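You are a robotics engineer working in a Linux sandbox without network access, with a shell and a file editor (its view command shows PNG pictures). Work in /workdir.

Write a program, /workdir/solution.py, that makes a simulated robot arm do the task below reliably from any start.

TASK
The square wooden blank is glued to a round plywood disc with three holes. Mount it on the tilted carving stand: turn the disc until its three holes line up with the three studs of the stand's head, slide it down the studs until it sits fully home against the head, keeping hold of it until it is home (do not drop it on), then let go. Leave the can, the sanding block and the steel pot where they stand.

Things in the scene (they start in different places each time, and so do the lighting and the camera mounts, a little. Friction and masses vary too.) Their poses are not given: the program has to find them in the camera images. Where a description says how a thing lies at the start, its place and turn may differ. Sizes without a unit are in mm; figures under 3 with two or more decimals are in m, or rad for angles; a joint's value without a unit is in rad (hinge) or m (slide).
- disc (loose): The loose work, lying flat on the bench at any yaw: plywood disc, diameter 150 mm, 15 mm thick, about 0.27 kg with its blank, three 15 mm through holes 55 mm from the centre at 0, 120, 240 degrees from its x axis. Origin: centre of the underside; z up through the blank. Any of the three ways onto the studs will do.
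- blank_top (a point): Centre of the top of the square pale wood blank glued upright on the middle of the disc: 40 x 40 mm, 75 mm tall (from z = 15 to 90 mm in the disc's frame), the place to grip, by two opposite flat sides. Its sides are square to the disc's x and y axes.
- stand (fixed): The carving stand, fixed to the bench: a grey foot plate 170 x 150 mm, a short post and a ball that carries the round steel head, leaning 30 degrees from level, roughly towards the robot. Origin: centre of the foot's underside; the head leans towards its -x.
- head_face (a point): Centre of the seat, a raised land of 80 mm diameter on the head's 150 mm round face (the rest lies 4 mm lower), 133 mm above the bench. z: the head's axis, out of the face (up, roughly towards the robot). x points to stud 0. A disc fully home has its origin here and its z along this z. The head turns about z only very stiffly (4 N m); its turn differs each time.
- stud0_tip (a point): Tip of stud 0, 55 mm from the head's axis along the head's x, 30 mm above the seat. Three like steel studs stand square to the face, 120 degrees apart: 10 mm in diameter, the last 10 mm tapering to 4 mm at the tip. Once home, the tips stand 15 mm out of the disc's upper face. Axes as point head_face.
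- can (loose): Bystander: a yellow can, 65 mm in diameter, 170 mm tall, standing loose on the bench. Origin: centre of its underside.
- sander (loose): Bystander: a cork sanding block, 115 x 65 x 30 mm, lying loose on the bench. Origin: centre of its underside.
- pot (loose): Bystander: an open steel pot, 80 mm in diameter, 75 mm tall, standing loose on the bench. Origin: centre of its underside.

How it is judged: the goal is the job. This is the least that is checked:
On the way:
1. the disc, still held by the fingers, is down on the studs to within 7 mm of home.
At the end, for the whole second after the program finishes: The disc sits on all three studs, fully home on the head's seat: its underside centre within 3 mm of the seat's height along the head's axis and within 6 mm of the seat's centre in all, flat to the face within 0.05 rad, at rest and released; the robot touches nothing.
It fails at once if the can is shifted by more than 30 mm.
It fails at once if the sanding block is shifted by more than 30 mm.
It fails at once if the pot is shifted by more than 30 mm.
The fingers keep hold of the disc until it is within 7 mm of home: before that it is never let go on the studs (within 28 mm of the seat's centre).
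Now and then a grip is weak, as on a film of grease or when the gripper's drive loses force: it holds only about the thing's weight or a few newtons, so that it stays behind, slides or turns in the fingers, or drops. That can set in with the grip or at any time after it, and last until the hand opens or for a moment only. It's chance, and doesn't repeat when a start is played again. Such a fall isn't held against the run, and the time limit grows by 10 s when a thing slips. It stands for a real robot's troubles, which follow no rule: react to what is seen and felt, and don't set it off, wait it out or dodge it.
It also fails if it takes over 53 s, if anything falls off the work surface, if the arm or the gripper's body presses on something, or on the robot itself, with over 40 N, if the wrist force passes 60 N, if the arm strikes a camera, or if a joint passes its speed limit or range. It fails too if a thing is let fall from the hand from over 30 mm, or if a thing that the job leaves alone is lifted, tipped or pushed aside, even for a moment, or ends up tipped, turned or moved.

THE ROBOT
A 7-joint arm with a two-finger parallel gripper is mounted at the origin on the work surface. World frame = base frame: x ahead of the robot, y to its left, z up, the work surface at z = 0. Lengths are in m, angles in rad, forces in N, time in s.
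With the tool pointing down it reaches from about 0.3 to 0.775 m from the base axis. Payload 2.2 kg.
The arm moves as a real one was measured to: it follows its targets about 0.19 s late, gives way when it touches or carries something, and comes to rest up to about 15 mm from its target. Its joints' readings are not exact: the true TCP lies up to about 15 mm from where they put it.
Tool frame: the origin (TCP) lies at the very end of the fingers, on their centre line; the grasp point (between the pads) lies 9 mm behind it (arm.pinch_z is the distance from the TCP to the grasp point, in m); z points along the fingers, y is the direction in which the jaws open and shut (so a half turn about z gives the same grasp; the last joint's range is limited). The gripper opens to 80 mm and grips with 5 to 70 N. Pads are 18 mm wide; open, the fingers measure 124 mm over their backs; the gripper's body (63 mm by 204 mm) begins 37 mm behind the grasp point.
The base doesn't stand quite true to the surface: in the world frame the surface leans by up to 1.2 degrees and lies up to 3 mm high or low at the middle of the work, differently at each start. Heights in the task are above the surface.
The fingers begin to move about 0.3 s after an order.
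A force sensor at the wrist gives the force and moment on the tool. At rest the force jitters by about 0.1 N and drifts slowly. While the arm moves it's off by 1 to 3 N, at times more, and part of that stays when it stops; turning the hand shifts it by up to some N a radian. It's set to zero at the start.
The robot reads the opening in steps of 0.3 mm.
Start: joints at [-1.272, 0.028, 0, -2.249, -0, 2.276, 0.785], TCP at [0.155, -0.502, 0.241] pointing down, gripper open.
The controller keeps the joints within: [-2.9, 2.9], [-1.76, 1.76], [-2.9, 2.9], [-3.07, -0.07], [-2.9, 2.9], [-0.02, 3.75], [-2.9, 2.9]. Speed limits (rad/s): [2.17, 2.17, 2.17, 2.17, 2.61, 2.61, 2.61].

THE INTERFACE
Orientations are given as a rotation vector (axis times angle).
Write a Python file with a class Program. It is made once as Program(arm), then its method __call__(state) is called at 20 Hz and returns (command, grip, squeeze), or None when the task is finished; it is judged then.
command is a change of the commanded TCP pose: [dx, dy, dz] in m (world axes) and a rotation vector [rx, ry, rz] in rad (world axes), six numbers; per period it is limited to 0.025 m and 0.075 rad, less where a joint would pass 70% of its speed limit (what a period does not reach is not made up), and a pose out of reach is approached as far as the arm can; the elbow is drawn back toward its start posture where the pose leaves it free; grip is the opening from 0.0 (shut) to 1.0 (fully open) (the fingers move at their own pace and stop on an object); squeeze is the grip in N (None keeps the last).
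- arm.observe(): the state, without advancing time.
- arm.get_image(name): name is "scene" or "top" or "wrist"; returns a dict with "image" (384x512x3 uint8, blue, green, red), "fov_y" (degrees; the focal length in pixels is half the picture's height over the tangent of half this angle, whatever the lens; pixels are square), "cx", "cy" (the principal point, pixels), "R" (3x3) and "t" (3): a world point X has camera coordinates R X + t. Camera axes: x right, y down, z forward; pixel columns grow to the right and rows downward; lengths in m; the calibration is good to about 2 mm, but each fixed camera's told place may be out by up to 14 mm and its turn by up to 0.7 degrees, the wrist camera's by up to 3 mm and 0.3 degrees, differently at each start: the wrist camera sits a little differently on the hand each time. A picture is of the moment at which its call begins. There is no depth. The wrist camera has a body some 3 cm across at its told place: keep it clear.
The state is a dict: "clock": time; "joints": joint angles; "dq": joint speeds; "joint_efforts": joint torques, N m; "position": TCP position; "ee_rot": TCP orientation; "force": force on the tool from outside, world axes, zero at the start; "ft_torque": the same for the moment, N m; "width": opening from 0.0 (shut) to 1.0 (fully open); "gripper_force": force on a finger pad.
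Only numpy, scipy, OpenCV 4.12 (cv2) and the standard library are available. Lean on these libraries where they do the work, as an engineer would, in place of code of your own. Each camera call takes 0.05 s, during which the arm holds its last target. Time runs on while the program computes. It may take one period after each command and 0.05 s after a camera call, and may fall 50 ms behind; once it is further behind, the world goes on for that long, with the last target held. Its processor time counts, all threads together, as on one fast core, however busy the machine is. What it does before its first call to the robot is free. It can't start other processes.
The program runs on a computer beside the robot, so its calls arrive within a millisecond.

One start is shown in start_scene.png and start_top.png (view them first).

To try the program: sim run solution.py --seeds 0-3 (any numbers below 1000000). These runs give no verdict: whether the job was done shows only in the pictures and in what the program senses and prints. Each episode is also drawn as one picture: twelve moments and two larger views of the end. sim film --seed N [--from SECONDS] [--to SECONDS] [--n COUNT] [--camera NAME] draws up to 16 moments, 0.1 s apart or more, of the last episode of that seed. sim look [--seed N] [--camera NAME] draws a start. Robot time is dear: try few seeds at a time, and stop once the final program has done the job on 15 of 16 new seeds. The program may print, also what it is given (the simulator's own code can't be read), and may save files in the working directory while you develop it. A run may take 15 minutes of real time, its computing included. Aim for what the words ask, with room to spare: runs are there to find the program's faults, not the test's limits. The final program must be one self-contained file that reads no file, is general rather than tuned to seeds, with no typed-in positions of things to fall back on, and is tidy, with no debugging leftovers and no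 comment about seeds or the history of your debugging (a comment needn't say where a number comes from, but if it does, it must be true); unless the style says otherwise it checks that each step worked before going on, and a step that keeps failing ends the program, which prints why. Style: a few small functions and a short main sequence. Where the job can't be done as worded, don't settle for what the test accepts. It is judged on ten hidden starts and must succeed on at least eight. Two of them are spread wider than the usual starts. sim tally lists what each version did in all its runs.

```bash
cd /workdir; ls -la; sim --help; nproc; python3 -V
```

View /workdir/start_scene.png

View /workdir/start_top.png

```text
total 536
drwxr-xr-x  3 agent agent   4096 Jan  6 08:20 .
drwxr-xr-x 23 root  root    4096 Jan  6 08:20 ..
drwxr-xr-x  2 agent agent   4096 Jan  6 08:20 pics
-rw-r--r--  1 agent agent 276238 Jan  1  1970 start_scene.png
-rw-r--r--  1 agent agent 256303 Jan  1  1970 start_top.png
usage: sim [-h] {run,look,film,tally} ...

positional arguments:
  {run,look,film,tally}

options:
  -h, --help            show this help message and exit
4
Python 3.13.15
```

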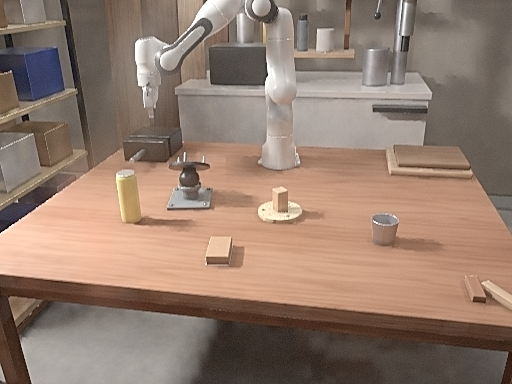

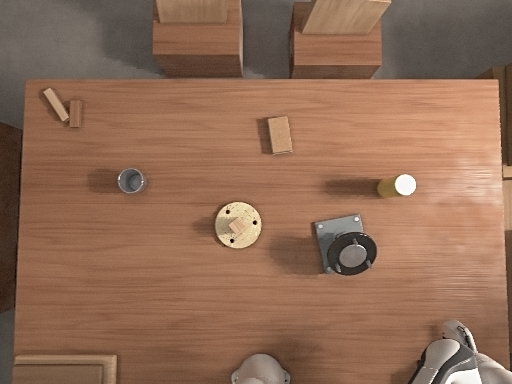

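```bash
cd /workdir; for c in run look film tally; do sim $c --help; done; ls pics; for s in 1 2 3 4 5 6; do sim look --seed $s --camera top; done; sim look --seed 1 --camera wrist; python3 -c "import cv2,scipy,numpy;print(cv2.__version__,scipy.__version__,numpy.__version__)"
```

```text
usage: sim run [-h] [--seeds SEEDS] [--film] program

positional arguments:
  program

options:
  -h, --help     show this help message and exit
  --seeds SEEDS
  --film
usage: sim look [-h] [--seed SEED] [--camera CAMERA]

options:
  -h, --help       show this help message and exit
  --seed SEED
  --camera CAMERA
usage: sim film [-h] [--seed SEED] [--from START] [--to STOP] [--n N]
                [--camera CAMERA]

options:
  -h, --help       show this help message and exit
  --seed SEED
  --from START
  --to STOP
  --n N
  --camera CAMERA
usage: sim tally [-h] [program]

positional arguments:
  program

options:
  -h, --help  show this help message and exit
picture: /workdir/pics/look_1.png
picture: /workdir/pics/look_2.png
picture: /workdir/pics/look_3.png
picture: /workdir/pics/look_4.png
picture: /workdir/pics/look_5.png
picture: /workdir/pics/look_6.png
picture: /workdir/pics/look_7.png
4.12.0 1.16.1 2.3.5
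```

```bash
cd /workdir; for s in 7 8 9 10 11 12; do sim look --seed $s --camera top; done; python3 -c "
import cv2,numpy as np
im=[cv2.imread(f'pics/look_{i}.png') for i in range(1,14)]
print([i.shape for i in im])
im=[cv2.resize(i,(512,384)) for i in im]
im=im[:6]+im[7:]
cv2.imwrite('m.png',np.vstack([np.hstack(im[i*3:i*3+3]) for i in range(4)]))"
```

View /workdir/m.png

View /workdir/pics/look_7.png

```text
picture: /workdir/pics/look_8.png
picture: /workdir/pics/look_9.png
picture: /workdir/pics/look_10.png
picture: /workdir/pics/look_11.png
picture: /workdir/pics/look_12.png
picture: /workdir/pics/look_13.png
[(384, 512, 3), (384, 512, 3), (384, 512, 3), (384, 512, 3), (384, 512, 3), (384, 512, 3), (384, 512, 3), (384, 512, 3), (384, 512, 3), (384, 512, 3), (384, 512, 3), (384, 512, 3), (384, 512, 3)]
```

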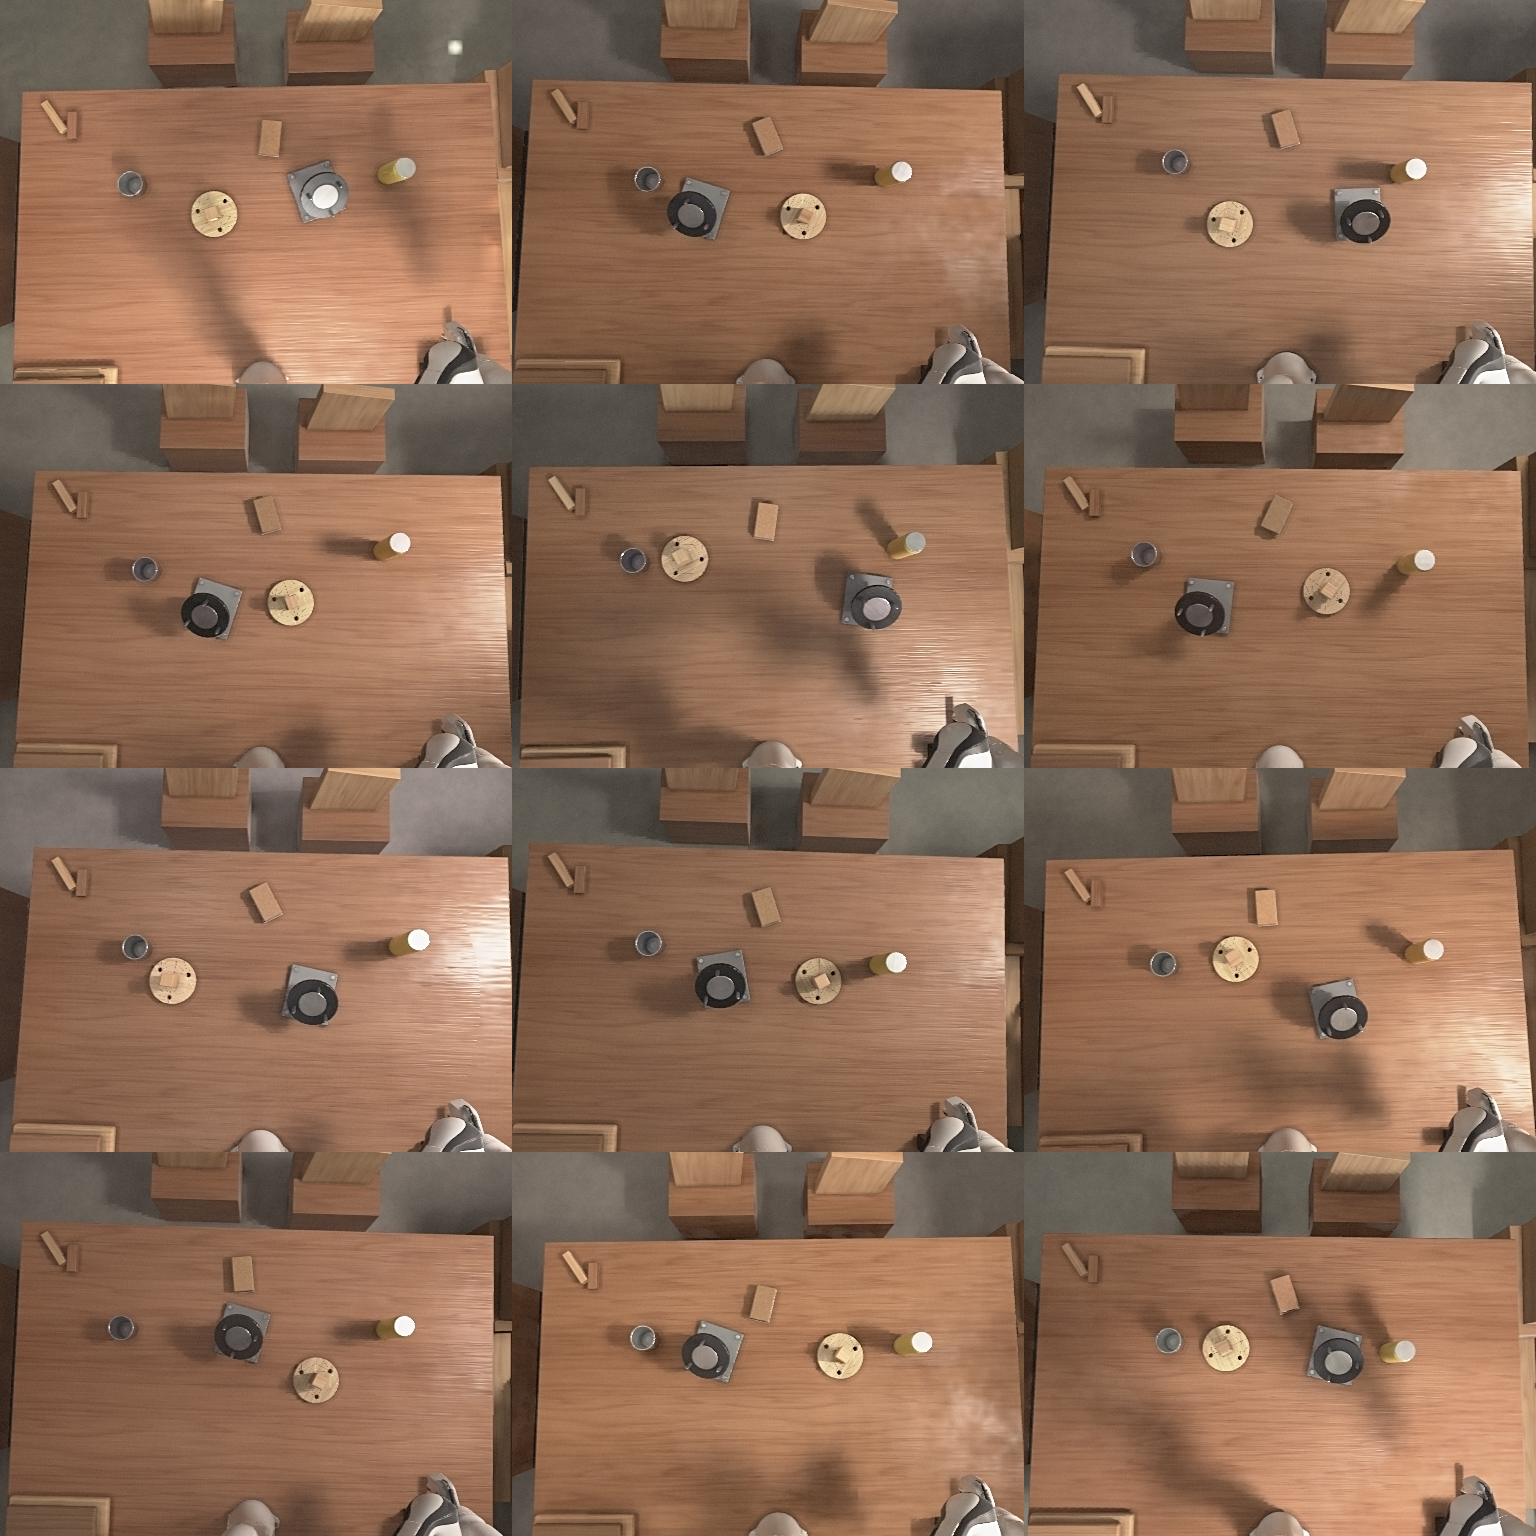

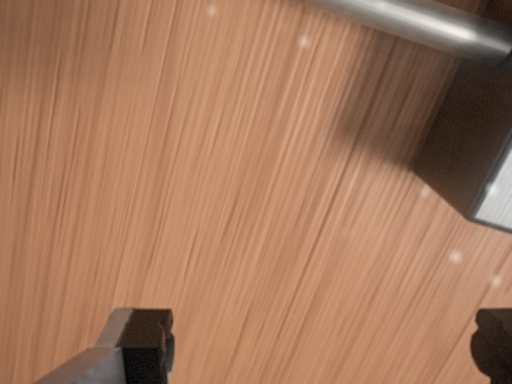

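```bash
cd /workdir; mkdir -p d; cat > probe0.py <<'E'
import numpy as np, pickle, time
class Program:
    def __init__(s, arm):
        s.arm=arm
    def __call__(s, st):
        d={n:s.arm.get_image(n) for n in ('top','scene','wrist')}
        d['st']=st
        pickle.dump(d,open('/workdir/d/start_%d.pkl'%(time.time()*1000),'wb'))
        print(st, s.arm.pinch_z, [a for a in dir(s.arm) if a[0]!='_'])
        for n in ('top','scene','wrist'):
            print(n,{k:v for k,v in d[n].items() if k!='image'}, -np.array(d[n]['R']).T@d[n]['t'])
        return None
E
time sim run probe0.py --seeds 1-2; ls d
```

```text
seed 1: ran (1.45 s)
  peaks (forces smoothed over 0.04 s; joint_speed as a share of its limit): {'wrist_N': 0.08, 'joint_speed': 0.0}
  printed:
    {'clock': 0.0, 'joints': array([-1.27209940e+00,  2.66152365e-02,  1.00820758e-04, -2.24814003e+00,
            1.04129782e-06,  2.27647201e+00,  7.85398323e-01]), 'dq': array([-0.00242341, -0.00028821,  0.00302653,  0.00126343,  0.00140137,
            0.00233825,  0.00138647]), 'joint_efforts': array([  0.47346618, -28.78156219,   0.5108894 ,  20.71073324,
             0.47511408,   2.2121944 ,  -0.03514544]), 'position': array([ 0.15465468, -0.50209273,  0.24199217]), 'ee_rot': array([ 2.52652329e+00, -1.86544668e+00,  2.17194074e-03]), 'force': array([0., 0., 0.]), 'ft_torque': array([ 0.00282141, -0.00645526,  0.00190986]), 'gripper_force': 0.0, 'width': 0.9994285714285716} 0.0088 ['PlanningError', 'get_image', 'observe', 'pinch_z']
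    top {'fov_y': 52.62261802797621, 'cx': 259.23904574780664, 'cy': 188.49786199052852, 'R': array([[-0.01997167, -0.99978112, -0.00623189],
           [-0.99742879,  0.02035299, -0.0687136 ],
           [ 0.0688254 ,  0.00484355, -0.99761696]]), 't': array([0.02903799, 0.61127253, 1.24590364])} [0.52453094 0.01055582 1.28511831]
    scene {'fov_y': 44.07547305365223, 'cx': 252.47401822246692, 'cy': 193.05981123434387, 'R': array([[-0.19466498,  0.98077315,  0.01376873],
           [ 0.37525481,  0.08743571, -0.92278861],
           [-0.90625017, -0.17446784, -0.38506051]]), 't': array([ 0.10262223, -0.12881026,  2.06202301])} [1.93702233 0.27037019 0.67372601]
    wrist {'fov_y': 50.12861185568062, 'cx': 249.6378257733831, 'cy': 186.8160813298601, 'R': array([[-9.55754922e-01, -2.94163982e-01,  2.85584248e-04],
           [-2.77878783e-01,  9.03161107e-01,  3.27235995e-01],
           [-9.65189721e-02,  3.12678055e-01, -9.44942602e-01]]), 't': array([0.02163004, 0.45364459, 0.51073159])} [ 0.19602651 -0.56304593  0.33415702]
seed 2: ran (1.45 s)
  peaks (forces smoothed over 0.04 s; joint_speed as a share of its limit): {'wrist_N': 0.05, 'joint_speed': 0.0}
  printed:
    {'clock': 0.0, 'joints': array([-1.27202687e+00,  2.66222277e-02,  1.14478037e-04, -2.24813325e+00,
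           -3.28017981e-06,  2.27647600e+00,  7.85401053e-01]), 'dq': array([ 0.00169571,  0.00076906,  0.00201131, -0.00180439,  0.00150846,
            0.00028696,  0.00046986]), 'joint_efforts': array([ -0.24252833, -28.60545553,  -0.19440692,  20.78738682,
             0.48103506,   2.22628633,  -0.04323732]), 'position': array([ 0.15469841, -0.50208239,  0.2419918 ]), 'ee_rot': array([ 2.52660007e+00, -1.86533504e+00,  2.17405550e-03]), 'force': array([0., 0., 0.]), 'ft_torque': array([ 0.00071056,  0.00370705, -0.002019  ]), 'gripper_force': 0.0, 'width': 0.9994285714285716} 0.0088 ['PlanningError', 'get_image', 'observe', 'pinch_z']
    top {'fov_y': 52.62261802797621, 'cx': 259.23904574780664, 'cy': 188.49786199052852, 'R': array([[ 0.01323204, -0.99986202,  0.01004306],
           [-0.99606622, -0.01406059, -0.08748939],
           [ 0.08761853, -0.00884589, -0.99611482]]), 't': array([-0.01560001,  0.62865115,  1.24692021])} [0.51713128 0.00427148 1.29723268]
    scene {'fov_y': 44.07547305365223, 'cx': 252.47401822246692, 'cy': 193.05981123434387, 'R': array([[-0.21545221,  0.97650942, -0.00311528],
           [ 0.40671231,  0.08683375, -0.90942014],
           [-0.88778682, -0.1972036 , -0.41586693]]), 't': array([ 0.13446313, -0.14952524,  2.07689877])} [1.93362749 0.29125125 0.72815114]
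    wrist {'fov_y': 50.12861185568062, 'cx': 249.6378257733831, 'cy': 186.8160813298601, 'R': array([[-9.55731945e-01, -2.94238624e-01,  2.85348622e-04],
           [-2.77949105e-01,  9.03138453e-01,  3.27238795e-01],
           [-9.65440023e-02,  3.12673258e-01, -9.44941633e-01]]), 't': array([0.02162994, 0.45364448, 0.51073134])} [ 0.19607055 -0.56303144  0.33415506]
2 run
start_1799223715362.pkl
start_1799223715467.pkl

real	0m1.387s
user	0m0.027s
sys	0m0.000s
```

```bash
cd /workdir; for s in $(seq 13 36); do sim look --seed $s --camera top >/dev/null; done; cat > t0.py <<'E'
import cv2,numpy as np,pickle,glob
from scipy.spatial.transform import Rotation as Rot
cam=pickle.load(open(sorted(glob.glob('d/start*'))[0],'rb'))['top']
def project(cam,X):
    f=192/np.tan(np.radians(cam['fov_y'])/2)
    P=X@cam['R'].T+cam['t']
    return f*P[...,:2]/P[...,2:]+[cam['cx'],cam['cy']]
CELL=.003
def plan(cam,z):
    x,y=np.meshgrid(np.arange(.1,.95,CELL),np.arange(-.75,.75,CELL),indexing='ij')
    X=np.dstack([x,y,np.full_like(x,z)])
    uv=project(cam,X).astype(np.float32)
    return X,cv2.remap(cam['image'],uv,None,cv2.INTER_LINEAR,borderMode=cv2.BORDER_REPLICATE).astype(np.float32)
def blob(F,r0,r1):
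    k=np.arange(-50,51)*CELL; r=np.hypot(*np.meshgrid(k,k))
    a=(r<r0).astype('f');b=((r>r1)&(r<r1+.02)).astype('f')
    return cv2.filter2D(F,-1,a/a.sum()-b/b.sum())
out=[]
for i in [i for i in range(1,38) if i!=7]:
    cam['image']=im=cv2.imread(f'pics/look_{i}.png')
    X,p=plan(cam,.015); b,g,r=cv2.split(p+8)
    ok=(np.hypot(X[...,0],X[...,1])<.8)&(X[...,0]>.25)&(X[...,0]<.75)&(abs(X[...,1])<.5)
    F=np.clip(np.log(g*g/(r*np.sqrt(r*b)))+0.,-1,1)
    F=np.clip((g-b)/(r-b+10),0,.8)*np.clip((r-b)/40,0,1)
    S=np.where(ok,blob(F,.07,.08),-9); j=np.unravel_index(S.argmax(),S.shape); D=X[j]
    X,p=plan(cam,.1); b,g,r=cv2.split(p+8)
    F=-np.clip((r-b)/r,0.1,.35)
    T=np.where(ok,blob(F,.07,.13),-9); j=np.unravel_index(T.argmax(),T.shape); H=X[j]
    print(i,D.round(3),S.max().round(2),np.where(np.linalg.norm(X[...,:2]-D[:2],axis=2)>.1,S,-9).max().round(2),H.round(3),T.max().round(2),np.where(np.linalg.norm(X[...,:2]-H[:2],axis=2)>.15,T,-9).max().round(2))
    for P in (D,H): cv2.circle(im,project(cam,P).astype(int),3,(0,255,0),-1)
    out.append(im[100:280,100:440])
cv2.imwrite('m.png',np.vstack([np.hstack(out[i*4:i*4+4]) for i in range(9)]))
E
python3 t0.py
```

View /workdir/m.png

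```text
1 [0.544 0.141 0.015] 0.2 0.1 [ 0.61  -0.192  0.1  ] 0.25 0.07
2 [ 0.541 -0.114  0.015] 0.11 0.08 [0.556 0.213 0.1  ] 0.24 0.06
3 [0.514 0.168 0.015] 0.13 0.1 [ 0.559 -0.234  0.1  ] 0.22 0.07
4 [ 0.535 -0.111  0.015] 0.17 0.1 [0.517 0.135 0.1  ] 0.24 0.07
5 [0.673 0.282 0.015] 0.11 0.11 [ 0.541 -0.303  0.1  ] 0.25 0.08
6 [0.595 0.381 0.015] 0.08 0.07 [0.529 0.222 0.1  ] 0.2 0.06
8 [0.547 0.276 0.015] 0.11 0.08 [ 0.499 -0.162  0.1  ] 0.25 0.07
9 [ 0.553 -0.162  0.015] 0.12 0.08 [0.559 0.144 0.1  ] 0.25 0.08
10 [0.619 0.15  0.015] 0.15 0.07 [ 0.475 -0.168  0.1  ] 0.22 0.07
11 [ 0.505 -0.195  0.015] 0.11 0.07 [0.661 0.048 0.1  ] 0.22 0.07
12 [ 0.583 -0.234  0.015] 0.17 0.09 [0.595 0.168 0.1  ] 0.23 0.07
13 [0.604 0.183 0.015] 0.18 0.13 [ 0.589 -0.168  0.1  ] 0.25 0.07
14 [0.604 0.3   0.015] 0.08 0.06 [ 0.511 -0.129  0.1  ] 0.24 0.07
15 [0.691 0.063 0.015] 0.12 0.1 [ 0.628 -0.246  0.1  ] 0.25 0.08
16 [ 0.52  -0.225  0.015] 0.1 0.08 [0.646 0.099 0.1  ] 0.2 0.07
17 [0.595 0.108 0.015] 0.14 0.07 [ 0.559 -0.348  0.1  ] 0.25 0.07
18 [ 0.484 -0.297  0.015] 0.13 0.07 [0.676 0.063 0.1  ] 0.24 0.07
19 [ 0.61  -0.378  0.015] 0.13 0.09 [ 0.613 -0.219  0.1  ] 0.25 0.07
20 [0.514 0.315 0.015] 0.14 0.06 [ 0.547 -0.141  0.1  ] 0.24 0.06
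21 [0.484 0.267 0.015] 0.15 0.06 [ 0.469 -0.237  0.1  ] 0.2 0.09
22 [ 0.568 -0.144  0.015] 0.14 0.06 [0.631 0.099 0.1  ] 0.19 0.09
23 [0.61  0.117 0.015] 0.19 0.07 [ 0.553 -0.126  0.1  ] 0.25 0.08
24 [ 0.646 -0.213  0.015] 0.2 0.07 [0.637 0.234 0.1  ] 0.24 0.07
25 [ 0.64  -0.432  0.015] 0.12 0.11 [ 0.595 -0.276  0.1  ] 0.21 0.07
26 [ 0.529 -0.339  0.015] 0.12 0.06 [0.514 0.021 0.1  ] 0.19 0.07
27 [ 0.625 -0.258  0.015] 0.08 0.07 [0.502 0.105 0.1  ] 0.23 0.07
28 [0.676 0.237 0.015] 0.12 0.07 [ 0.589 -0.201  0.1  ] 0.25 0.08
29 [ 0.466 -0.279  0.015] 0.16 0.07 [0.475 0.123 0.1  ] 0.24 0.07
30 [ 0.523 -0.249  0.015] 0.16 0.08 [0.436 0.096 0.1  ] 0.24 0.08
31 [ 0.652 -0.051  0.015] 0.16 0.08 [0.466 0.063 0.1  ] 0.22 0.07
32 [0.589 0.042 0.015] 0.11 0.09 [ 0.58  -0.135  0.1  ] 0.24 0.08
33 [ 0.664 -0.402  0.015] 0.13 0.1 [ 0.607 -0.237  0.1  ] 0.23 0.07
34 [0.484 0.09  0.015] 0.16 0.08 [ 0.625 -0.138  0.1  ] 0.24 0.07
35 [ 0.613 -0.138  0.015] 0.09 0.06 [0.544 0.156 0.1  ] 0.18 0.06
36 [ 0.658 -0.408  0.015] 0.12 0.1 [ 0.556 -0.279  0.1  ] 0.23 0.06
37 [ 0.532 -0.189  0.015] 0.1 0.07 [0.475 0.18  0.1  ] 0.24 0.08
```

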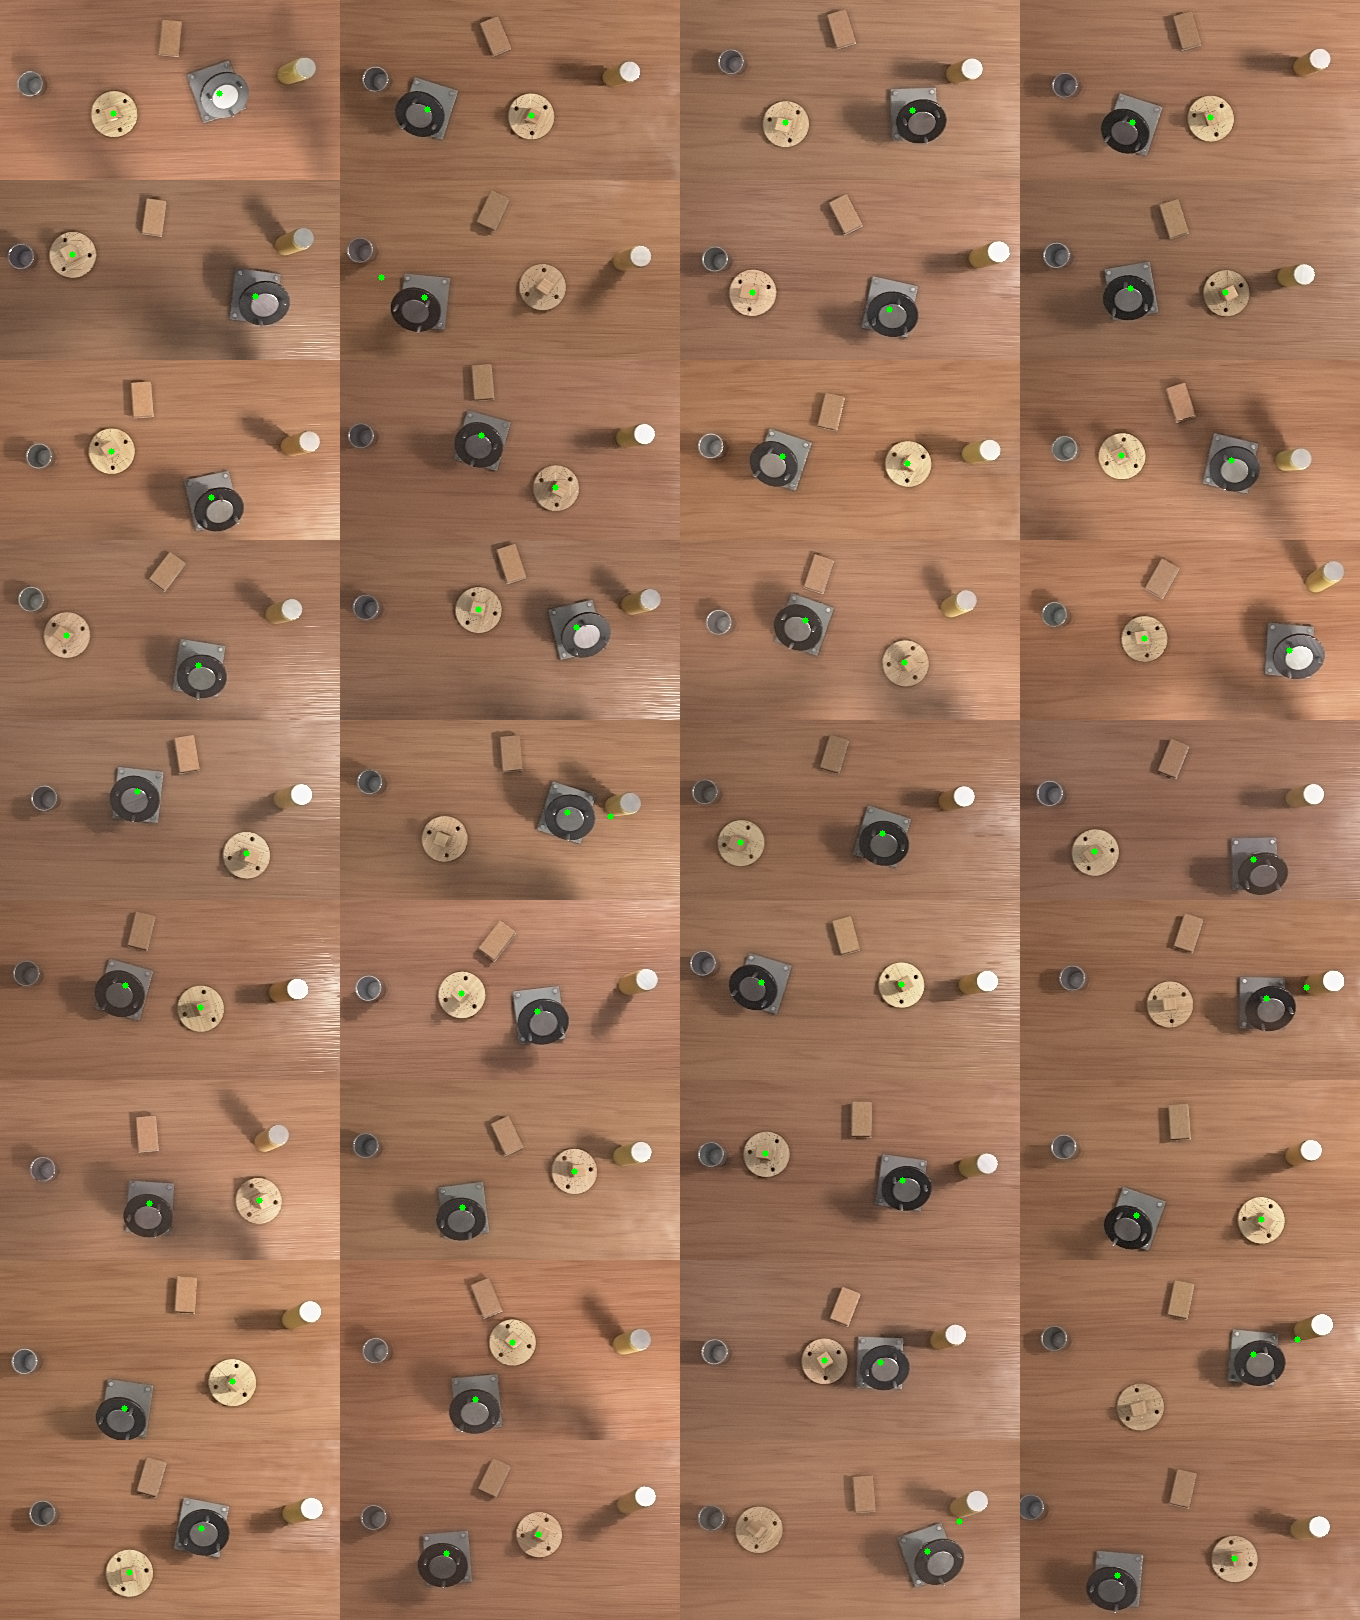

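```bash
cd /workdir; cat > t1.py <<'E'
exec(open('t0.py').read().split('out=[]')[0])
def ring(F,r0):
    k=np.arange(-35,36)*CELL; v,u=np.meshgrid(k,k); r=np.hypot(u,v)+1e-9
    w=np.exp(-((r-r0)/CELL)**2); w/=w.sum()
    gu,gv=np.gradient(F); n=np.hypot(gu,gv)+.04
    return -cv2.filter2D(gu/n,-1,w*u/r)-cv2.filter2D(gv/n,-1,w*v/r)
for i in [i for i in range(1,38) if i!=7]:
    cam['image']=im=cv2.imread(f'pics/look_{i}.png')
    X,p=plan(cam,.015); b,g,r=cv2.split(p+8)
    ok=(np.hypot(X[...,0],X[...,1])<.85)&(X[...,0]>.2)
    S=np.where(ok,ring(np.log(g),.074),-9); j=np.unravel_index(S.argmax(),S.shape); D=X[j]
    print(i,D.round(3),S.max().round(2),np.where(np.linalg.norm(X[...,:2]-D[:2],axis=2)>.1,S,-9).max().round(2))
E
python3 t1.py
cat > probe1.py <<'E'
import numpy as np, pickle, time, cv2
from scipy.spatial.transform import Rotation as Rot
CELL=.003
def project(cam,X):
    f=192/np.tan(np.radians(cam['fov_y'])/2)
    P=X@cam['R'].T+cam['t']
    return f*P[...,:2]/P[...,2:]+[cam['cx'],cam['cy']]
def plan(cam,z):
    x,y=np.meshgrid(np.arange(.1,.95,CELL),np.arange(-.75,.75,CELL),indexing='ij')
    X=np.dstack([x,y,np.full_like(x,z)])
    uv=project(cam,X).astype(np.float32)
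    return X,cv2.remap(cam['image'],uv,None,cv2.INTER_LINEAR,borderMode=cv2.BORDER_REPLICATE).astype(np.float32)
def blob(F,r0,r1):
    k=np.arange(-50,51)*CELL; r=np.hypot(*np.meshgrid(k,k))
    a=(r<r0).astype('f');b=((r>r1)&(r<r1+.02)).astype('f')
    return cv2.filter2D(F,-1,a/a.sum()-b/b.sum())
def ring(F,r0):
    k=np.arange(-35,36)*CELL; v,u=np.meshgrid(k,k); r=np.hypot(u,v)+1e-9
    w=np.exp(-((r-r0)/CELL)**2); w/=w.sum()
    gu,gv=np.gradient(F); n=np.hypot(gu,gv)+.04
    return -cv2.filter2D(gu/n,-1,w*u/r)-cv2.filter2D(gv/n,-1,w*v/r)
def Rz(a): return Rot.from_rotvec([0,0,a]).as_matrix()
def Ry(a): return Rot.from_rotvec([0,a,0]).as_matrix()
DOWN=np.diag([1.,-1,-1])
class Program:
    def __init__(s, arm):
        s.arm=arm; s.g=s.main(); s.log=[]; s.pics=[]; s.grip=1.
    def __call__(s, st):
        s.st=st
        c=next(s.g,None)
        s.log.append((st,c))
        if c is None:
            pickle.dump((s.log,s.pics),open('/workdir/d/p1_%d.pkl'%(time.time()*1000),'wb')); return None
        return c,s.grip,40
    def pic(s,n,tag):
        st=s.arm.observe(); c=s.arm.get_image(n); c['st']=st; c['tag']=tag; s.pics.append(c); return c
    def move(s,p,R,T,wait=14):
        dp=p-s.st['position']; dr=(Rot.from_matrix(R)*Rot.from_rotvec(s.st['ee_rot']).inv()).as_rotvec()
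        u=np.linspace(0,1,int(T*20)+1); u=(1-np.cos(np.pi*u))/2
        for d in np.diff(u): yield np.r_[dp,dr]*d
        for _ in range(wait): yield np.zeros(6)
        print(round(s.st['clock'],2),((p-s.st['position'])*1e3).round(1),np.degrees((Rot.from_matrix(R)*Rot.from_rotvec(s.st['ee_rot']).inv()).as_rotvec()).round(2),s.st['force'].round(1),s.st['joints'].round(2))
    def main(s):
        cam=s.pic('top','top'); s.pic('scene','scene')
        X,p=plan(cam,.015); b,g,r=cv2.split(p+8)
        ok=(np.hypot(X[...,0],X[...,1])<.8)&(X[...,0]>.25)&(X[...,0]<.75)&(abs(X[...,1])<.5)
        S=np.where(ok,ring(np.log(g),.074),-9); D=X[np.unravel_index(S.argmax(),S.shape)]
        X,p=plan(cam,.1); b,g,r=cv2.split(p+8)
        T=np.where(ok,blob(-np.clip((r-b)/r,0.1,.35),.07,.13),-9); H=X[np.unravel_index(T.argmax(),T.shape)]
        print(D,H)
        a=np.arctan2(H[1],H[0]); F=Rz(a)@Ry(-np.pi/6); H=H+[-.015,0,.033]
        yield from s.move(H+F@[0,0,.17],F@DOWN,3); s.pic('wrist','head')
        yield from s.move(H+F@[0,0,.085],F@DOWN,1); s.pic('wrist','head')
        yield from s.move(H+F@[0,0,.085],F@DOWN,.3); s.pic('wrist','head')
        yield from s.move(H+F@[0,0,.12],F@Rz(1.57)@DOWN,2); s.pic('wrist','head')
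        yield from s.move(D+[0,0,.22],DOWN,2.5); s.pic('wrist','disc')
        yield from s.move(D+[0,0,.12],DOWN,1); s.pic('wrist','disc')
        yield from s.move(D+[0,0,.12],DOWN,.3); s.pic('wrist','disc')
E
sim run probe1.py --seeds 1-3
cat > show.py <<'E'
import pickle,glob,cv2,numpy as np
fs=sorted(glob.glob('d/p1_*'))[-3:]
rows=[]
for f in fs:
    log,p=pickle.load(open(f,'rb')); rows.append(np.vstack([p[i]['image'] for i in (2,4,5,6,8)]))
cv2.imwrite('m.png',np.hstack(rows))
E
python3 show.py
```

View /workdir/m.png

```text
1 [0.544 0.141 0.015] 0.75 0.33
2 [ 0.541 -0.111  0.015] 0.76 0.21
3 [0.511 0.168 0.015] 0.76 0.21
4 [ 0.535 -0.111  0.015] 0.76 0.21
5 [0.673 0.282 0.015] 0.66 0.24
6 [ 0.571 -0.15   0.015] 0.65 0.21
8 [0.547 0.279 0.015] 0.69 0.23
9 [ 0.553 -0.162  0.015] 0.73 0.19
10 [0.622 0.153 0.015] 0.72 0.25
11 [ 0.505 -0.195  0.015] 0.74 0.22
12 [ 0.583 -0.234  0.015] 0.76 0.22
13 [0.604 0.183 0.015] 0.7 0.26
14 [0.607 0.3   0.015] 0.73 0.19
15 [0.691 0.063 0.015] 0.66 0.22
16 [ 0.52  -0.225  0.015] 0.72 0.25
17 [0.595 0.108 0.015] 0.75 0.25
18 [ 0.481 -0.294  0.015] 0.69 0.22
19 [0.529 0.174 0.015] 0.77 0.28
20 [0.514 0.315 0.015] 0.77 0.23
21 [0.484 0.267 0.015] 0.73 0.21
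22 [ 0.568 -0.144  0.015] 0.68 0.21
23 [0.61  0.117 0.015] 0.61 0.24
24 [ 0.646 -0.213  0.015] 0.79 0.2
25 [0.58  0.024 0.015] 0.72 0.19
26 [ 0.529 -0.336  0.015] 0.73 0.27
27 [ 0.625 -0.255  0.015] 0.77 0.18
28 [0.676 0.237 0.015] 0.76 0.28
29 [ 0.466 -0.276  0.015] 0.73 0.18
30 [ 0.523 -0.249  0.015] 0.55 0.23
31 [ 0.652 -0.048  0.015] 0.66 0.27
32 [0.589 0.042 0.015] 0.78 0.24
33 [0.439 0.12  0.015] 0.65 0.22
34 [0.484 0.09  0.015] 0.67 0.23
35 [ 0.613 -0.138  0.015] 0.77 0.25
36 [0.625 0.261 0.015] 0.55 0.2
37 [ 0.532 -0.189  0.015] 0.71 0.19
seed 1: ran (16.75 s)
  peaks (forces smoothed over 0.04 s; joint_speed as a share of its limit): {'wrist_N': 0.68, 'joint_speed': 0.53}
  printed:
    [0.532 0.168 0.015] [ 0.589 -0.165  0.1  ]
    3.8 [ 4.3  0.3 -0.2] [ 0.01 -0.72 -0.51] [0.2 1.2 0.1] [-0.49 -0.24  0.23 -2.64  0.2   2.92  0.62]
    5.55 [-1.   0.1  0.4] [ 0.17 -0.13  0.01] [-0.   1.2  0.6] [-0.42  0.07  0.12 -2.54 -0.08  3.13  0.84]
    6.6 [-1.4 -0.8  0.4] [-0.23  0.    0.55] [0.  1.2 0.3] [-0.4   0.07  0.11 -2.54 -0.06  3.13  0.84]
    9.35 [-10.4   2.9   2. ] [-0.52  1.    0.16] [-0.9  1.7 -0.2] [-0.39 -0.02  0.13 -2.56  0.12  3.08 -0.89]
    12.6 [ 7.2  1.7 -1.3] [-0.5   1.48 -1.39] [0.3 1.  0.5] [ 0.03  0.1   0.28 -2.19 -0.03  2.31  1.09]
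    14.35 [ 4.2 -1.4 -1.6] [-0.61 -2.03  0.36] [0.4 1.1 0.1] [ 0.17  0.3   0.14 -2.18 -0.03  2.45  1.12]
    15.4 [-2.6 -1.2 -2.6] [-0.19 -0.18  0.16] [ 0.5  1.2 -0. ] [ 0.22  0.3   0.09 -2.18 -0.04  2.48  1.12]
seed 2: ran (16.75 s)
  peaks (forces smoothed over 0.04 s; joint_speed as a share of its limit): {'wrist_N': 0.71, 'joint_speed': 0.52}
  printed:
    [ 0.541 -0.111  0.015] [0.556 0.213 0.1  ]
    3.8 [ 1.3  3.5 -0.6] [ 0.44 -0.53 -0.45] [-0.1  0.2  0.5] [ 0.   -0.3   0.42 -2.68  0.37  2.9   0.51]
    5.55 [-0.2  0.4  1.4] [0.52 0.08 0.07] [-0.4  0.1  0.2] [ 0.05  0.04  0.28 -2.59 -0.27  3.15  1.01]
    6.6 [-1.2 -1.9  0.4] [-0.41 -0.2   0.61] [-0.3 -0.1 -0.1] [ 0.12  0.04  0.23 -2.59 -0.15  3.15  0.93]
    9.35 [-8.6 -4.4  1.2] [-1.28  0.19  0.52] [-0.3  0.2 -0.3] [ 0.33 -0.06  0.06 -2.62  0.07  3.09 -0.82]
    12.6 [ 9.3  4.3 -1.7] [ 0.08  0.98 -2.21] [-0.1  0.1 -0.2] [-0.13  0.08 -0.08 -2.2   0.01  2.3   0.52]
    14.35 [ 2.9 -0.7 -0.8] [-0.48 -1.76  0.01] [ 0.   0.3 -0. ] [-0.16  0.29 -0.05 -2.2   0.02  2.46  0.57]
    15.4 [-4.   0.2 -3.4] [-0.26  0.04  0.11] [-0.3  0.4  0.2] [-0.17  0.29 -0.03 -2.2   0.02  2.49  0.57]
seed 3: ran (16.75 s)
  peaks (forces smoothed over 0.04 s; joint_speed as a share of its limit): {'wrist_N': 0.7, 'joint_speed': 0.44}
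  printed:
    [0.478 0.186 0.015] [ 0.532 -0.216  0.1  ]
    3.8 [-0.1  1.3 -2.3] [-0.23 -0.66 -0.49] [-0.4 -0.2 -0.4] [-0.55 -0.34  0.18 -2.74  0.23  2.9   0.59]
    5.55 [ 3.5 -1.   2.4] [ 0.26 -0.14  0.07] [ 0.  -0.3 -0.5] [-0.53 -0.02  0.15 -2.68  0.06  3.18  0.73]
    6.6 [-0.6 -1.6 -1.2] [-0.05  0.5   0.49] [-0.3  0.2 -0.1] [-0.48 -0.02  0.1  -2.67  0.08  3.18  0.72]
    9.35 [-10.8   4.3   3.6] [-0.09  0.93  0.59] [-0.8 -0.3 -0.4] [-0.26 -0.11 -0.15 -2.68 -0.05  3.11 -0.75]
    12.6 [ 6.1  1.6 -1.3] [-0.48  1.46 -1.75] [-0.4 -0.1 -0.1] [ 0.01 -0.03  0.37 -2.34  0.01  2.34  1.12]
    14.35 [ 4.2 -1.7 -0.8] [-0.52 -2.21  0.51] [-0.2 -0.3 -0.3] [ 0.18  0.2   0.19 -2.34 -0.03  2.5   1.18]
    15.4 [-3.5 -1.7 -2.6] [-0.15 -0.08  0.14] [-0.6 -0.2 -0.3] [ 0.24  0.2   0.13 -2.34 -0.04  2.54  1.19]
seed 1 drawn, picture: /workdir/pics/film_5_1.png
seed 2 drawn, picture: /workdir/pics/film_5_2.png
seed 3 drawn, picture: /workdir/pics/film_5_3.png
3 run
```

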